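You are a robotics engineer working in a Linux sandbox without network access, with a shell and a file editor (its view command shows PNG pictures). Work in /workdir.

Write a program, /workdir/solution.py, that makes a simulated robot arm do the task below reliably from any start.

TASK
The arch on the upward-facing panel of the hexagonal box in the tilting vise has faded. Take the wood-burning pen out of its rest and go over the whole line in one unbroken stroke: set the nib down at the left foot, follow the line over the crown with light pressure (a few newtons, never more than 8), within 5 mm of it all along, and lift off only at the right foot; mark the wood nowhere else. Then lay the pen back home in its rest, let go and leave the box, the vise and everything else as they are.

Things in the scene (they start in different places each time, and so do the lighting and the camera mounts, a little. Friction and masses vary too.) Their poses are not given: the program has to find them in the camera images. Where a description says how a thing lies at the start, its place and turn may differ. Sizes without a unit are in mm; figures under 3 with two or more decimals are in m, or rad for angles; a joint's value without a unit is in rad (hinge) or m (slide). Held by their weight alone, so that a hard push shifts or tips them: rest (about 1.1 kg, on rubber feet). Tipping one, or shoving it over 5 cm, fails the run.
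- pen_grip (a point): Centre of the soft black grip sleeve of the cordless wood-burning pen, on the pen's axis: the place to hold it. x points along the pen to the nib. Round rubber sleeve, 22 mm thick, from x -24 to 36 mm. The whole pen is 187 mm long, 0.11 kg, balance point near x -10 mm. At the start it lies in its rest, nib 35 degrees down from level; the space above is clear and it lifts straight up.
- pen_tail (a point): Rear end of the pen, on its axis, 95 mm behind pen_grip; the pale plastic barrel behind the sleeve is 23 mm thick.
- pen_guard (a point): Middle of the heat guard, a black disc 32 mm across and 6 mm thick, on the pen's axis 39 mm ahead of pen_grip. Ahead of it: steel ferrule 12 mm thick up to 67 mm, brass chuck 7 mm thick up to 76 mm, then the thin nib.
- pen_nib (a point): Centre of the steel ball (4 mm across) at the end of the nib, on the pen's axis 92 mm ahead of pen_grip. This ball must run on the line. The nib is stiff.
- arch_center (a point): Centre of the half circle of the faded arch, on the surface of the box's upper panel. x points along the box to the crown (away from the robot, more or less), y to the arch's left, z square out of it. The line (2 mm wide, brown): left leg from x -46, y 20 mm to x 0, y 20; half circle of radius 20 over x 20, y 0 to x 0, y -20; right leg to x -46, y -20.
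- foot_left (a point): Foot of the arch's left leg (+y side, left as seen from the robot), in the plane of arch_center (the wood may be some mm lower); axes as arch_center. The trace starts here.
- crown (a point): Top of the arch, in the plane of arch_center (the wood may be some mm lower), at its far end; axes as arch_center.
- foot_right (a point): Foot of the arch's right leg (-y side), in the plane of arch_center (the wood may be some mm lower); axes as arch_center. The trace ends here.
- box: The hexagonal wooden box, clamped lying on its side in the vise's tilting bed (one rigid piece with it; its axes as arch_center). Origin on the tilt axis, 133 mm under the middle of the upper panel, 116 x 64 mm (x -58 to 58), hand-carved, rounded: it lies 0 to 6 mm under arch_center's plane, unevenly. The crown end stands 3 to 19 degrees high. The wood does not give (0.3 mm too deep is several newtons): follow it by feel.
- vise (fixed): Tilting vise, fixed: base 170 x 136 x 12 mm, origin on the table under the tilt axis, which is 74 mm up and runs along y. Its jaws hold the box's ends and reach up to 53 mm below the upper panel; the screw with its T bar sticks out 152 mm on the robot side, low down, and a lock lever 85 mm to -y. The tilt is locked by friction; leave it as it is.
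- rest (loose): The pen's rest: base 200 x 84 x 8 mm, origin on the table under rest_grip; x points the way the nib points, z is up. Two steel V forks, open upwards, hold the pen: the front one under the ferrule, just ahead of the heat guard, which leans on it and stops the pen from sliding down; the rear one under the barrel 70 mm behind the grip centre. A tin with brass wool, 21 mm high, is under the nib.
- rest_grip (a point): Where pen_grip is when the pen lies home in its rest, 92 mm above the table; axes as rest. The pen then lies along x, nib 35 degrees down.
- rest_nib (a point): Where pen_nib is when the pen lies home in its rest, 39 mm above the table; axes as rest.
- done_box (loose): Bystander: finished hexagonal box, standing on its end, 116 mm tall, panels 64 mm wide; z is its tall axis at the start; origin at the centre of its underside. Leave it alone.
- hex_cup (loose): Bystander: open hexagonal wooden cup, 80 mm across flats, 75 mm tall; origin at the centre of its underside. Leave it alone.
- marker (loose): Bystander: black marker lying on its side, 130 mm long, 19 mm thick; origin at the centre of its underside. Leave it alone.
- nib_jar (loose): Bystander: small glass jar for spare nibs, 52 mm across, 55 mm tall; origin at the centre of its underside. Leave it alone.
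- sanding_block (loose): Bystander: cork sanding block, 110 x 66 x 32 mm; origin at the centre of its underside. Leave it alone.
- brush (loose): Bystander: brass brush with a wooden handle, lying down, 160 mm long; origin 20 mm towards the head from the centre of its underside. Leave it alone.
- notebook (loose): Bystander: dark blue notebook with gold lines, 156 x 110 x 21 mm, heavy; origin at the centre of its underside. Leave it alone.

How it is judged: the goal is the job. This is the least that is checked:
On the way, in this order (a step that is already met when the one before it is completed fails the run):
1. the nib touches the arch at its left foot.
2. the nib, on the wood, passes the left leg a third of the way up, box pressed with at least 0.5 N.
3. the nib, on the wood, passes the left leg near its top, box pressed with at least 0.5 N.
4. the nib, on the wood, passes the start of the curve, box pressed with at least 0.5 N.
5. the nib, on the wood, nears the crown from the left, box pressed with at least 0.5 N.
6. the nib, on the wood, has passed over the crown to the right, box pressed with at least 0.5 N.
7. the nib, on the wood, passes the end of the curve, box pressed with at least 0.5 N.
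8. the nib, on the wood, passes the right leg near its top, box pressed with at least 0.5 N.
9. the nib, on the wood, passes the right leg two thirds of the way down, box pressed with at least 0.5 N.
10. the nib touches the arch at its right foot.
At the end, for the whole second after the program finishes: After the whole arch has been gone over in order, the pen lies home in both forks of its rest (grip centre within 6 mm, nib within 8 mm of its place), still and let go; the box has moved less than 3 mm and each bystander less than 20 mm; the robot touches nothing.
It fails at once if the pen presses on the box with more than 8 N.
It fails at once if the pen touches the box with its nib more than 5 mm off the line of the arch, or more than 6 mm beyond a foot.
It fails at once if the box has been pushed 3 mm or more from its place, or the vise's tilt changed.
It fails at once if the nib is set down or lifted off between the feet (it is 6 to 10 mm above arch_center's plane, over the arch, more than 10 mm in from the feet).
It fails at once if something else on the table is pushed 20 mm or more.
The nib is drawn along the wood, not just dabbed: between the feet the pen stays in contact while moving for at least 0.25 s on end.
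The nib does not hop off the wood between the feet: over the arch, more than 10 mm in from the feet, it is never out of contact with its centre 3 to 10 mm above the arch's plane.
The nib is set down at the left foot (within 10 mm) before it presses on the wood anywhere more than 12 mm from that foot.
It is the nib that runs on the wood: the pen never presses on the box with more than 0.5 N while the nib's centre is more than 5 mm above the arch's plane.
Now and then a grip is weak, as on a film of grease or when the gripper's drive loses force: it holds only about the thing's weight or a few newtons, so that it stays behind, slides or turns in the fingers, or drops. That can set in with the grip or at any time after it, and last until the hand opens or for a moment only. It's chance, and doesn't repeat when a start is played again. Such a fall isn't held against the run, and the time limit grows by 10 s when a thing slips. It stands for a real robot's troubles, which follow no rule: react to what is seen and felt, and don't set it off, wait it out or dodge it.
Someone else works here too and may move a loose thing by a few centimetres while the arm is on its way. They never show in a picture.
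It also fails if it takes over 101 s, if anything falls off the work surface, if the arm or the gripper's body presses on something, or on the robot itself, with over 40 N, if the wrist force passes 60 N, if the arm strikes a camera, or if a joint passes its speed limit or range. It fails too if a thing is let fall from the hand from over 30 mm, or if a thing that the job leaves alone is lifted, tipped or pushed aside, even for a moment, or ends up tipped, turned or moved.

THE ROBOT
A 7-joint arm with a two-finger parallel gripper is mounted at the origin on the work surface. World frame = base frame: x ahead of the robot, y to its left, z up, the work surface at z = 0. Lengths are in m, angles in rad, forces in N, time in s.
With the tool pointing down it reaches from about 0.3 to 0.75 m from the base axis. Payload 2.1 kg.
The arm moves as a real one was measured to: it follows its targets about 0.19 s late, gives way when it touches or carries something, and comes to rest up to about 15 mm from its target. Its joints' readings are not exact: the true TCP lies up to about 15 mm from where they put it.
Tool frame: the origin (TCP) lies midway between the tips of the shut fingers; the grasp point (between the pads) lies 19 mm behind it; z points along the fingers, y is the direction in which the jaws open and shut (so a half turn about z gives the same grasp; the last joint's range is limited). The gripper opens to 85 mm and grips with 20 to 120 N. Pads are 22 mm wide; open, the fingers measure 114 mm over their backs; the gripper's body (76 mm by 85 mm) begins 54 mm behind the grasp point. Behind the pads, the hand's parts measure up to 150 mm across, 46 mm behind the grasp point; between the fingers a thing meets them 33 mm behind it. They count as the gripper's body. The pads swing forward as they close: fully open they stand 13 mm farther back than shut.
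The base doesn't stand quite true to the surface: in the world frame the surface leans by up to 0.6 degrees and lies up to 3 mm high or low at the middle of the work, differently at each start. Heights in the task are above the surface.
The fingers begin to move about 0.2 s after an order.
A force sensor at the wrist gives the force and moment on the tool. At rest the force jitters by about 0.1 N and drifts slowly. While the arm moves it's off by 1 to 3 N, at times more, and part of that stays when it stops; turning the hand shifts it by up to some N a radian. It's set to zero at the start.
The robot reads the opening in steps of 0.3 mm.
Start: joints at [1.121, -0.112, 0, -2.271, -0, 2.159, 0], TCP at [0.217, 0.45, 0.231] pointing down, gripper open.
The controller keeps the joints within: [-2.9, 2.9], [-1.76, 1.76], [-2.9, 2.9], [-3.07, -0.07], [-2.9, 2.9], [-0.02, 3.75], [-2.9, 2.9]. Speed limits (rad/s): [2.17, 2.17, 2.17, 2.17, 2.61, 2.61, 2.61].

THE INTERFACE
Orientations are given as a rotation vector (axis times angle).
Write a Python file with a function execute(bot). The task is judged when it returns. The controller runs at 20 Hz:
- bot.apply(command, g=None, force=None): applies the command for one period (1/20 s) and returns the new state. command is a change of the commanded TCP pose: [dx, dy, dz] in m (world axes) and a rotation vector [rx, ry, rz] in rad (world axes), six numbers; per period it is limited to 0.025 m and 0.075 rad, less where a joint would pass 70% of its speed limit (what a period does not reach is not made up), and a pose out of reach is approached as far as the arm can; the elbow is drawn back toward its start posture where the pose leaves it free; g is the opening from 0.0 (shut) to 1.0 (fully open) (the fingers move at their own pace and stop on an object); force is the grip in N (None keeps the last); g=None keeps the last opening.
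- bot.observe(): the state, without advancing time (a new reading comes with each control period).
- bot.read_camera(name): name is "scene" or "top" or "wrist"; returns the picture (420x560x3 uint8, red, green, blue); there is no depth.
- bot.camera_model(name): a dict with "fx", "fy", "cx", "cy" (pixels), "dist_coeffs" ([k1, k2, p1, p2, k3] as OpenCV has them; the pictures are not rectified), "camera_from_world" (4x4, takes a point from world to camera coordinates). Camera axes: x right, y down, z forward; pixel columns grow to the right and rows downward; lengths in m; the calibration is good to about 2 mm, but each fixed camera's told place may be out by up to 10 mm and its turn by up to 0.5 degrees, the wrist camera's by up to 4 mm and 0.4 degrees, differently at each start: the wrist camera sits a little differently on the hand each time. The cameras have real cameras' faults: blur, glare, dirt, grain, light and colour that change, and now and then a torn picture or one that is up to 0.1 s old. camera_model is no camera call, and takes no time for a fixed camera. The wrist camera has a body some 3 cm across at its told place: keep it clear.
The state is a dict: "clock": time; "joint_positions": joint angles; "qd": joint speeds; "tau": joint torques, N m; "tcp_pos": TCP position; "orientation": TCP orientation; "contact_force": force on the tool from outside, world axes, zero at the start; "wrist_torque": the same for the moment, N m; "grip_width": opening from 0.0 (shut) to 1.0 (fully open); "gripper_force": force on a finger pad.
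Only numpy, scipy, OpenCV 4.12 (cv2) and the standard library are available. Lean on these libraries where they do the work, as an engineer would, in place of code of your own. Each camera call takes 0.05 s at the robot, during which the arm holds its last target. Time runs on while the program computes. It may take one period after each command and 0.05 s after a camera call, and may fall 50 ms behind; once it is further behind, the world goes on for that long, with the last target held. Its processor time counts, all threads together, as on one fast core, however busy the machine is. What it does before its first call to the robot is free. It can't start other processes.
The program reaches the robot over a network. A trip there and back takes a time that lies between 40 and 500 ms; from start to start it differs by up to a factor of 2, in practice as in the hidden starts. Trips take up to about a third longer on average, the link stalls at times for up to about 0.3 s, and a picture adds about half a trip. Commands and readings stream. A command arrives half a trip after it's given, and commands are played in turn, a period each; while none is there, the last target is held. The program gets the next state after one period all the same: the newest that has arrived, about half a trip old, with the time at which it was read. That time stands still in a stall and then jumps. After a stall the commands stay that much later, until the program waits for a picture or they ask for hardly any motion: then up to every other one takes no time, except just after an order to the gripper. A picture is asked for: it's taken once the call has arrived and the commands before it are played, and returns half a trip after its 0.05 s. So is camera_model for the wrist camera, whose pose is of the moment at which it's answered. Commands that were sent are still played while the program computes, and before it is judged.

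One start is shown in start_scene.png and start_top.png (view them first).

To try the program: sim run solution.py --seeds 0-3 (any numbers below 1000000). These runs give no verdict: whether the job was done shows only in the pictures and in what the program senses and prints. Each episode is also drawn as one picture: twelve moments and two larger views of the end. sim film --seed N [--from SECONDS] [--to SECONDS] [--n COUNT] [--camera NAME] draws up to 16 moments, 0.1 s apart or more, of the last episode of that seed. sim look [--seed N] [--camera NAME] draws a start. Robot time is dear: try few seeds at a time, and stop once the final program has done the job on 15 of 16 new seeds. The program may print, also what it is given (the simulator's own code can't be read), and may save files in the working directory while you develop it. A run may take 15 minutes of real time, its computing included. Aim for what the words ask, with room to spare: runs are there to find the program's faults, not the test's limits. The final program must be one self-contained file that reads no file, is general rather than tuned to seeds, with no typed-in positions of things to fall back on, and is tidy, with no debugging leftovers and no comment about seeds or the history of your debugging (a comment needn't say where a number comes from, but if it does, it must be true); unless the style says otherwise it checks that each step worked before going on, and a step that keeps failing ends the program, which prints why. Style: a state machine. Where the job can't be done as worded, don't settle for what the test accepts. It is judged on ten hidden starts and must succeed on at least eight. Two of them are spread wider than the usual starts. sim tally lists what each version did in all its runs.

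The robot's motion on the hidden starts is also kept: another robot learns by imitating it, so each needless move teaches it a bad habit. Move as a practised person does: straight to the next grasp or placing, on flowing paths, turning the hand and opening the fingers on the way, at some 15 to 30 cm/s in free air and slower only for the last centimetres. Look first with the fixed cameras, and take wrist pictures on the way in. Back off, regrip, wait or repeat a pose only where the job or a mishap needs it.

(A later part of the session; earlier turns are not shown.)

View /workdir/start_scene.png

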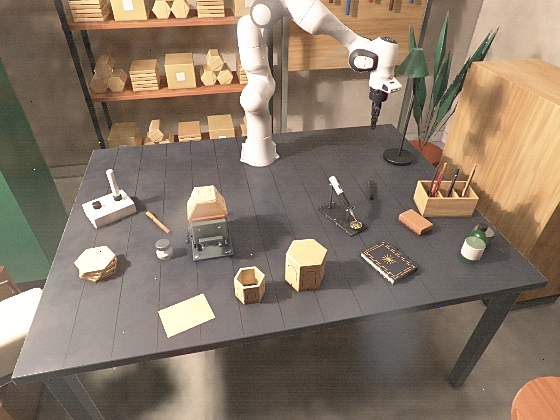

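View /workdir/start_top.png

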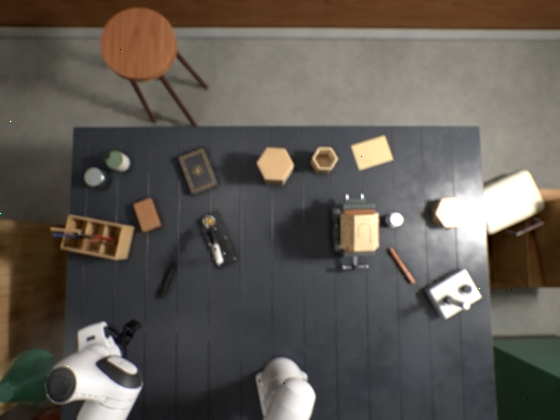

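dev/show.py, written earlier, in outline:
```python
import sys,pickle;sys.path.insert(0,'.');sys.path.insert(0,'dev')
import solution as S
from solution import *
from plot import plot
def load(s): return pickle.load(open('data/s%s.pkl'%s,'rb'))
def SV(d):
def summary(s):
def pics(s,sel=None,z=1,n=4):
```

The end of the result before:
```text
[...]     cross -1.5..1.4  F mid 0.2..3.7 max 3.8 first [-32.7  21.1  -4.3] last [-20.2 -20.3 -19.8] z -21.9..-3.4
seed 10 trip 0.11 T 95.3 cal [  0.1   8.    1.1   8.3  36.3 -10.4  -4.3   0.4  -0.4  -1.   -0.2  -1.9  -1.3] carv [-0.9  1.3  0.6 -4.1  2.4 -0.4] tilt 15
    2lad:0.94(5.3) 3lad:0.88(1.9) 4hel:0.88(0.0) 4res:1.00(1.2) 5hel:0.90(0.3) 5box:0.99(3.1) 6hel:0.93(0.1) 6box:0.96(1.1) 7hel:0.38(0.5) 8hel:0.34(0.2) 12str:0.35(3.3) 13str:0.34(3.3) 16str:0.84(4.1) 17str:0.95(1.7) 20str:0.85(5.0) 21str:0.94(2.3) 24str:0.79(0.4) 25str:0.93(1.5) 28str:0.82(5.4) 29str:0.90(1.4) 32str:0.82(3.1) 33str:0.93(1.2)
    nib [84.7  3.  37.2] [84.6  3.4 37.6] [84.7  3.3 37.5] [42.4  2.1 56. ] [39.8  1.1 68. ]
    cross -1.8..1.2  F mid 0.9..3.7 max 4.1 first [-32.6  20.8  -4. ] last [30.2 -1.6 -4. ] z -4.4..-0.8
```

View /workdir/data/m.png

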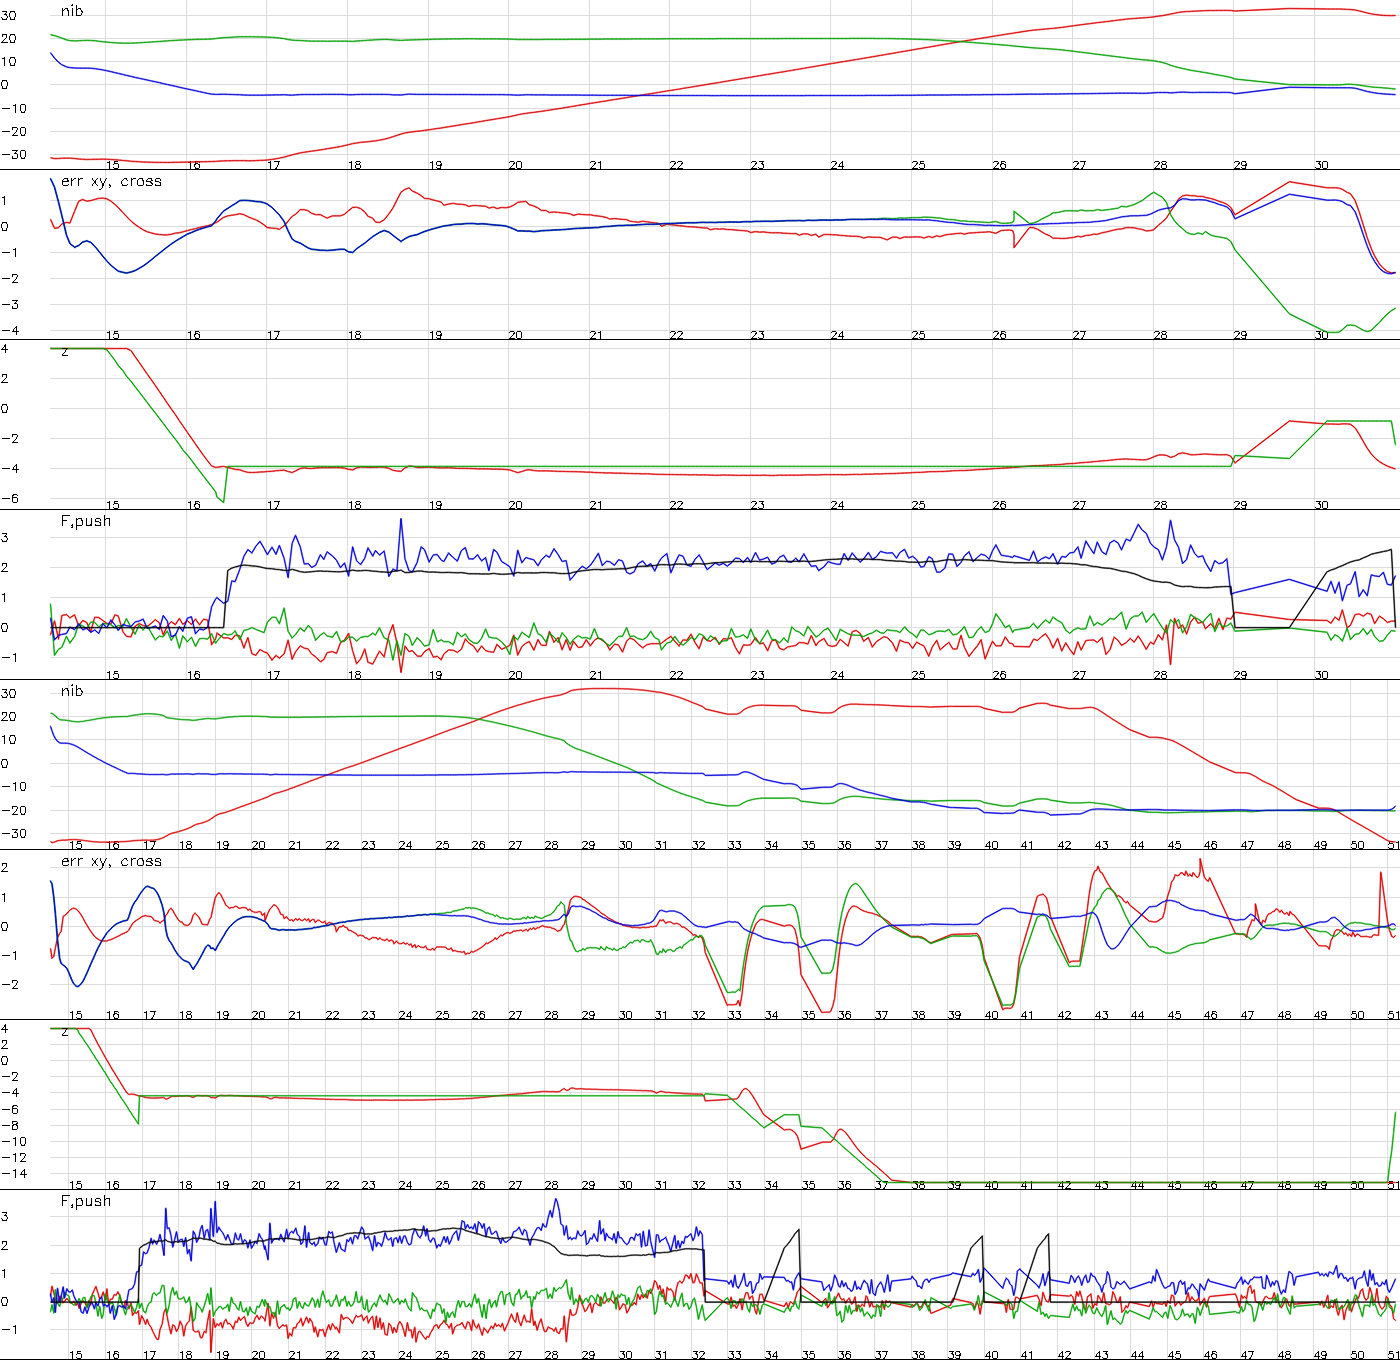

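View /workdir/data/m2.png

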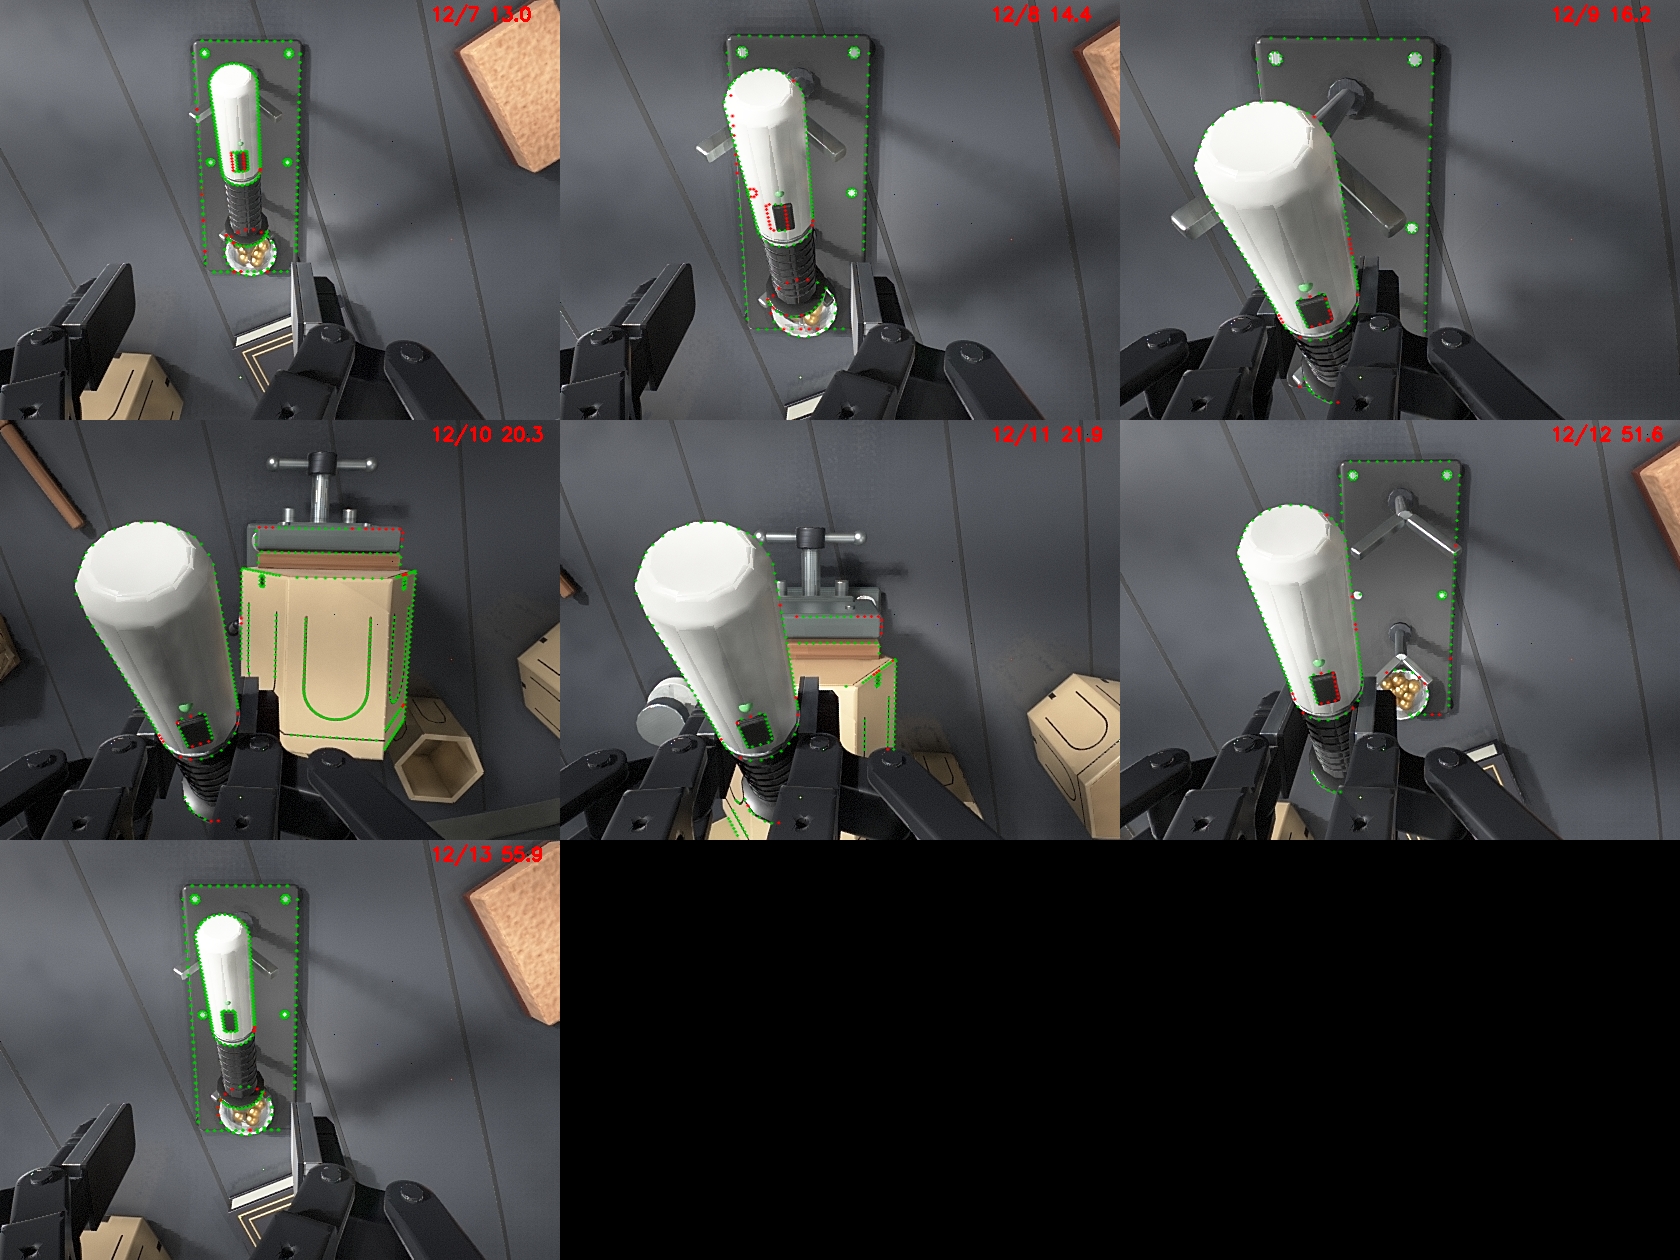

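```bash
cd /workdir; python3 -c "
import sys;sys.path.insert(0,'dev')
from show import *
for l in load(12)['log']:
    if 6.9<l['clock']<11.2: print('%.2f'%l['clock'],l['tcp_pos']*1e3,l['contact_force'],'%.1f %.0f'%(l['grip_width']*85,l['gripper_force']),l['g'])
cv2.imwrite('data/m.png',grid(pics(10,(7,12,16,17,20,21)),3));plots(10,38,48)
print([l['joint_positions'] for l in load(10)['log'] if 45.5<l['clock']<45.6])"; sim film --seed 10 --from 43 --to 46.4 --n 6 --camera wrist
```

View /workdir/data/m.png

View /workdir/data/m2.png

View /workdir/pics/part_4_10.png

```text
6.92 [567.2 218.1  79.7] [ 0.2  0.7 -0. ] 55.9 0 None
6.97 [567.2 218.1  79.7] [0.3 0.9 0.6] 55.9 0 None
7.01 [567.4 218.1  79.8] [0.3 0.8 0.1] 55.9 0 None
7.07 [567.4 218.2  79.8] [0.4 0.7 0.2] 55.9 0 None
7.12 [567.4 218.2  79.8] [0.2 0.9 0.4] 50.1 0 None
7.17 [567.4 218.3  79.8] [-0.1  0.8  0.1] 44.0 0 None
7.22 [567.4 218.4  79.8] [0.1 0.9 0.3] 36.7 0 None
7.27 [567.3 218.4  79.7] [-0.1  0.7  0.2] 29.0 0 None
7.31 [567.8 219.4  80. ] [0.  3.1 2.3] 22.9 2 None
7.37 [567.8 220.9  80.2] [-0.9  0.8 -0.9] 19.8 108 None
7.42 [567.6 221.   80.1] [0.1 0.9 0.1] 19.8 108 None
7.47 [567.7 220.9  80.1] [ 0.7  1.1 -0. ] 19.8 108 None
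7.52 [567.8 220.8  80.1] [-0.2  2.3  1.6] 19.8 108 None
7.85 [567.8 221.1  80. ] [-0.   1.5  0.7] 21.6 7 0.6588235294117647
7.91 [567.8 221.1  80. ] [0.  1.3 1. ] 21.6 7 None
7.95 [567.8 221.1  80. ] [0.1 1.3 0.6] 21.6 7 None
8.01 [567.8 221.1  80. ] [0.2 1.4 1. ] 21.6 7 None
8.05 [567.8 221.1  80. ] [0.1 1.3 0.8] 21.6 7 None
8.10 [567.8 221.1  80. ] [-0.   1.4  0.8] 21.6 7 None
8.15 [567.9 220.9  80. ] [-0.4  0.5  0.3] 27.7 0 None
8.20 [568.1 220.4  80. ] [0.3 0.4 0.2] 35.1 0 None
8.24 [568.3 219.9  80. ] [ 0.2  0.8 -0.2] 41.1 0 None
8.31 [568.5 219.3  80. ] [-0.1  0.2  0.2] 51.2 0 None
8.34 [568.6 219.   80. ] [-0.   0.5  0.3] 55.1 0 None
8.41 [568.7 218.7  80. ] [-0.1  0.3  0.3] 55.9 0 None
8.46 [568.7 218.6  79.9] [-0.   0.4 -0.1] 55.9 0 0.0
8.50 [568.7 218.6  79.9] [-0.1  0.6  0.2] 55.9 0 None
8.55 [568.7 218.6  79.9] [-0.4  0.6  0.1] 55.9 0 None
8.61 [568.7 218.8  79.9] [0.  0.5 0. ] 55.9 0 None
8.65 [568.7 218.8  79.9] [-0.2  0.6  0.2] 55.9 0 None
8.69 [568.6 218.9  79.9] [-0.2  0.6  0.1] 55.9 0 None
8.75 [568.6 218.9  79.9] [0.1 0.9 0.1] 52.5 0 None
8.80 [568.6 219.   79.9] [-0.3  0.7 -0.1] 45.4 0 None
8.86 [568.6 219.   79.8] [-0.2  0.8  0.1] 36.7 0 None
8.90 [568.6 219.   79.8] [-0.2  0.6  0.1] 30.3 0 None
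8.96 [568.8 219.5  80. ] [0.4 0.9 3.3] 21.6 7 None
8.99 [568.8 220.3  80.2] [0.4 1.2 0. ] 19.8 108 None
9.33 [568.9 220.5  80.1] [0.5 1.4 0.4] 21.6 7 None
9.38 [568.9 220.5  80.1] [0.9 1.4 0.2] 21.6 6 None
9.44 [568.9 220.5  80.1] [0.7 1.3 0.2] 21.6 6 None
9.49 [568.9 220.5  80.1] [0.6 1.5 0.1] 21.6 6 None
9.74 [569.1 220.5  80.2] [0.1 1.3 0.3] 21.6 6 None
9.80 [569.1 220.5  80.2] [0.1 0.9 0.2] 21.6 6 None
9.84 [569.1 220.5  80.2] [0.  1.1 0.3] 21.6 6 None
9.89 [569.1 220.5  80.2] [ 0.1  1.1 -0. ] 21.6 6 None
9.94 [569.3 220.5  80.4] [-0.1  0.7 -0.1] 21.6 6 None
10.00 [569.7 220.4  81.2] [ 0.1  0.9 -0.5] 21.6 5 None
10.03 [569.8 220.3  82.1] [ 0.7  0.6 -0.9] 21.6 5 None
10.09 [569.8 220.1  85.1] [ 0.7  0.5 -2.1] 21.6 5 None
10.14 [569.9 220.1  89.3] [ 0.3  0.3 -1.5] 21.6 6 None
10.18 [570.1 219.9  93.9] [ 0.2  0.4 -1. ] 21.6 6 None
10.24 [570.6 219.6 101.5] [ 0.9  0.3 -1.6] 21.4 6 None
10.29 [571.3 219.3 108.9] [ 1.4 -0.  -0.5] 20.3 5 None
10.35 [573.1 218.6 118.9] [ 0.2  0.5 -0.2] 11.3 0 None
10.39 [574.  218.6 125.9] [-0.3  1.   0.8] 4.5 0 None
10.44 [575.2 219.5 133.7] [0.5 1.1 1. ] 0.3 0 None
10.50 [575.  220.4 141.2] [-0.3  1.1  1.4] 0.0 0 None
10.54 [574.8 221.  144.9] [-0.2  0.9  2.6] 0.0 0 None
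10.58 [574.9 221.3 146.6] [0.3 0.3 2.3] 0.0 0 None
10.64 [574.7 220.9 144.8] [-0.2 -0.1  2.5] 0.0 0 None
10.70 [573.5 220.2 139. ] [-0.1  0.1  1.9] 0.0 0 None
10.73 [572.4 219.9 134.4] [-0.7 -0.7  1.3] 0.0 0 None
10.79 [570.4 219.9 125.3] [-0.4 -0.7  0.1] 0.0 0 None
10.84 [569.8 220.4 118.5] [-7.2 -7.1 31.3] -0.0 17 None
10.89 [571.6 220.6 118.9] [-0.1 -0.9  7.1] 0.0 2 None
10.94 [572.2 220.6 118.1] [-1.4 -1.5 11. ] 0.0 4 None
10.98 [572.8 220.5 117.7] [-1.2 -1.7 11.9] 0.0 4 None
11.04 [573.3 220.4 117.3] [-1.2 -1.2 11.9] -0.0 5 None
11.09 [573.6 220.2 117.7] [-0.1  0.1  3.7] -0.0 1 None
11.14 [573.8 220.2 118.2] [0.  0.4 0.6] 0.0 0 None
11.19 [573.8 220.2 118.2] [-0.4  0.3 -0. ] 0.0 0 None
[array([ 0.8,  0.7,  0.2, -1.6,  0. ,  2.1, -2.7]), array([ 0.8,  0.7,  0.2, -1.6,  0. ,  2.1, -2.7])]
picture: /workdir/pics/part_4_10.png
```

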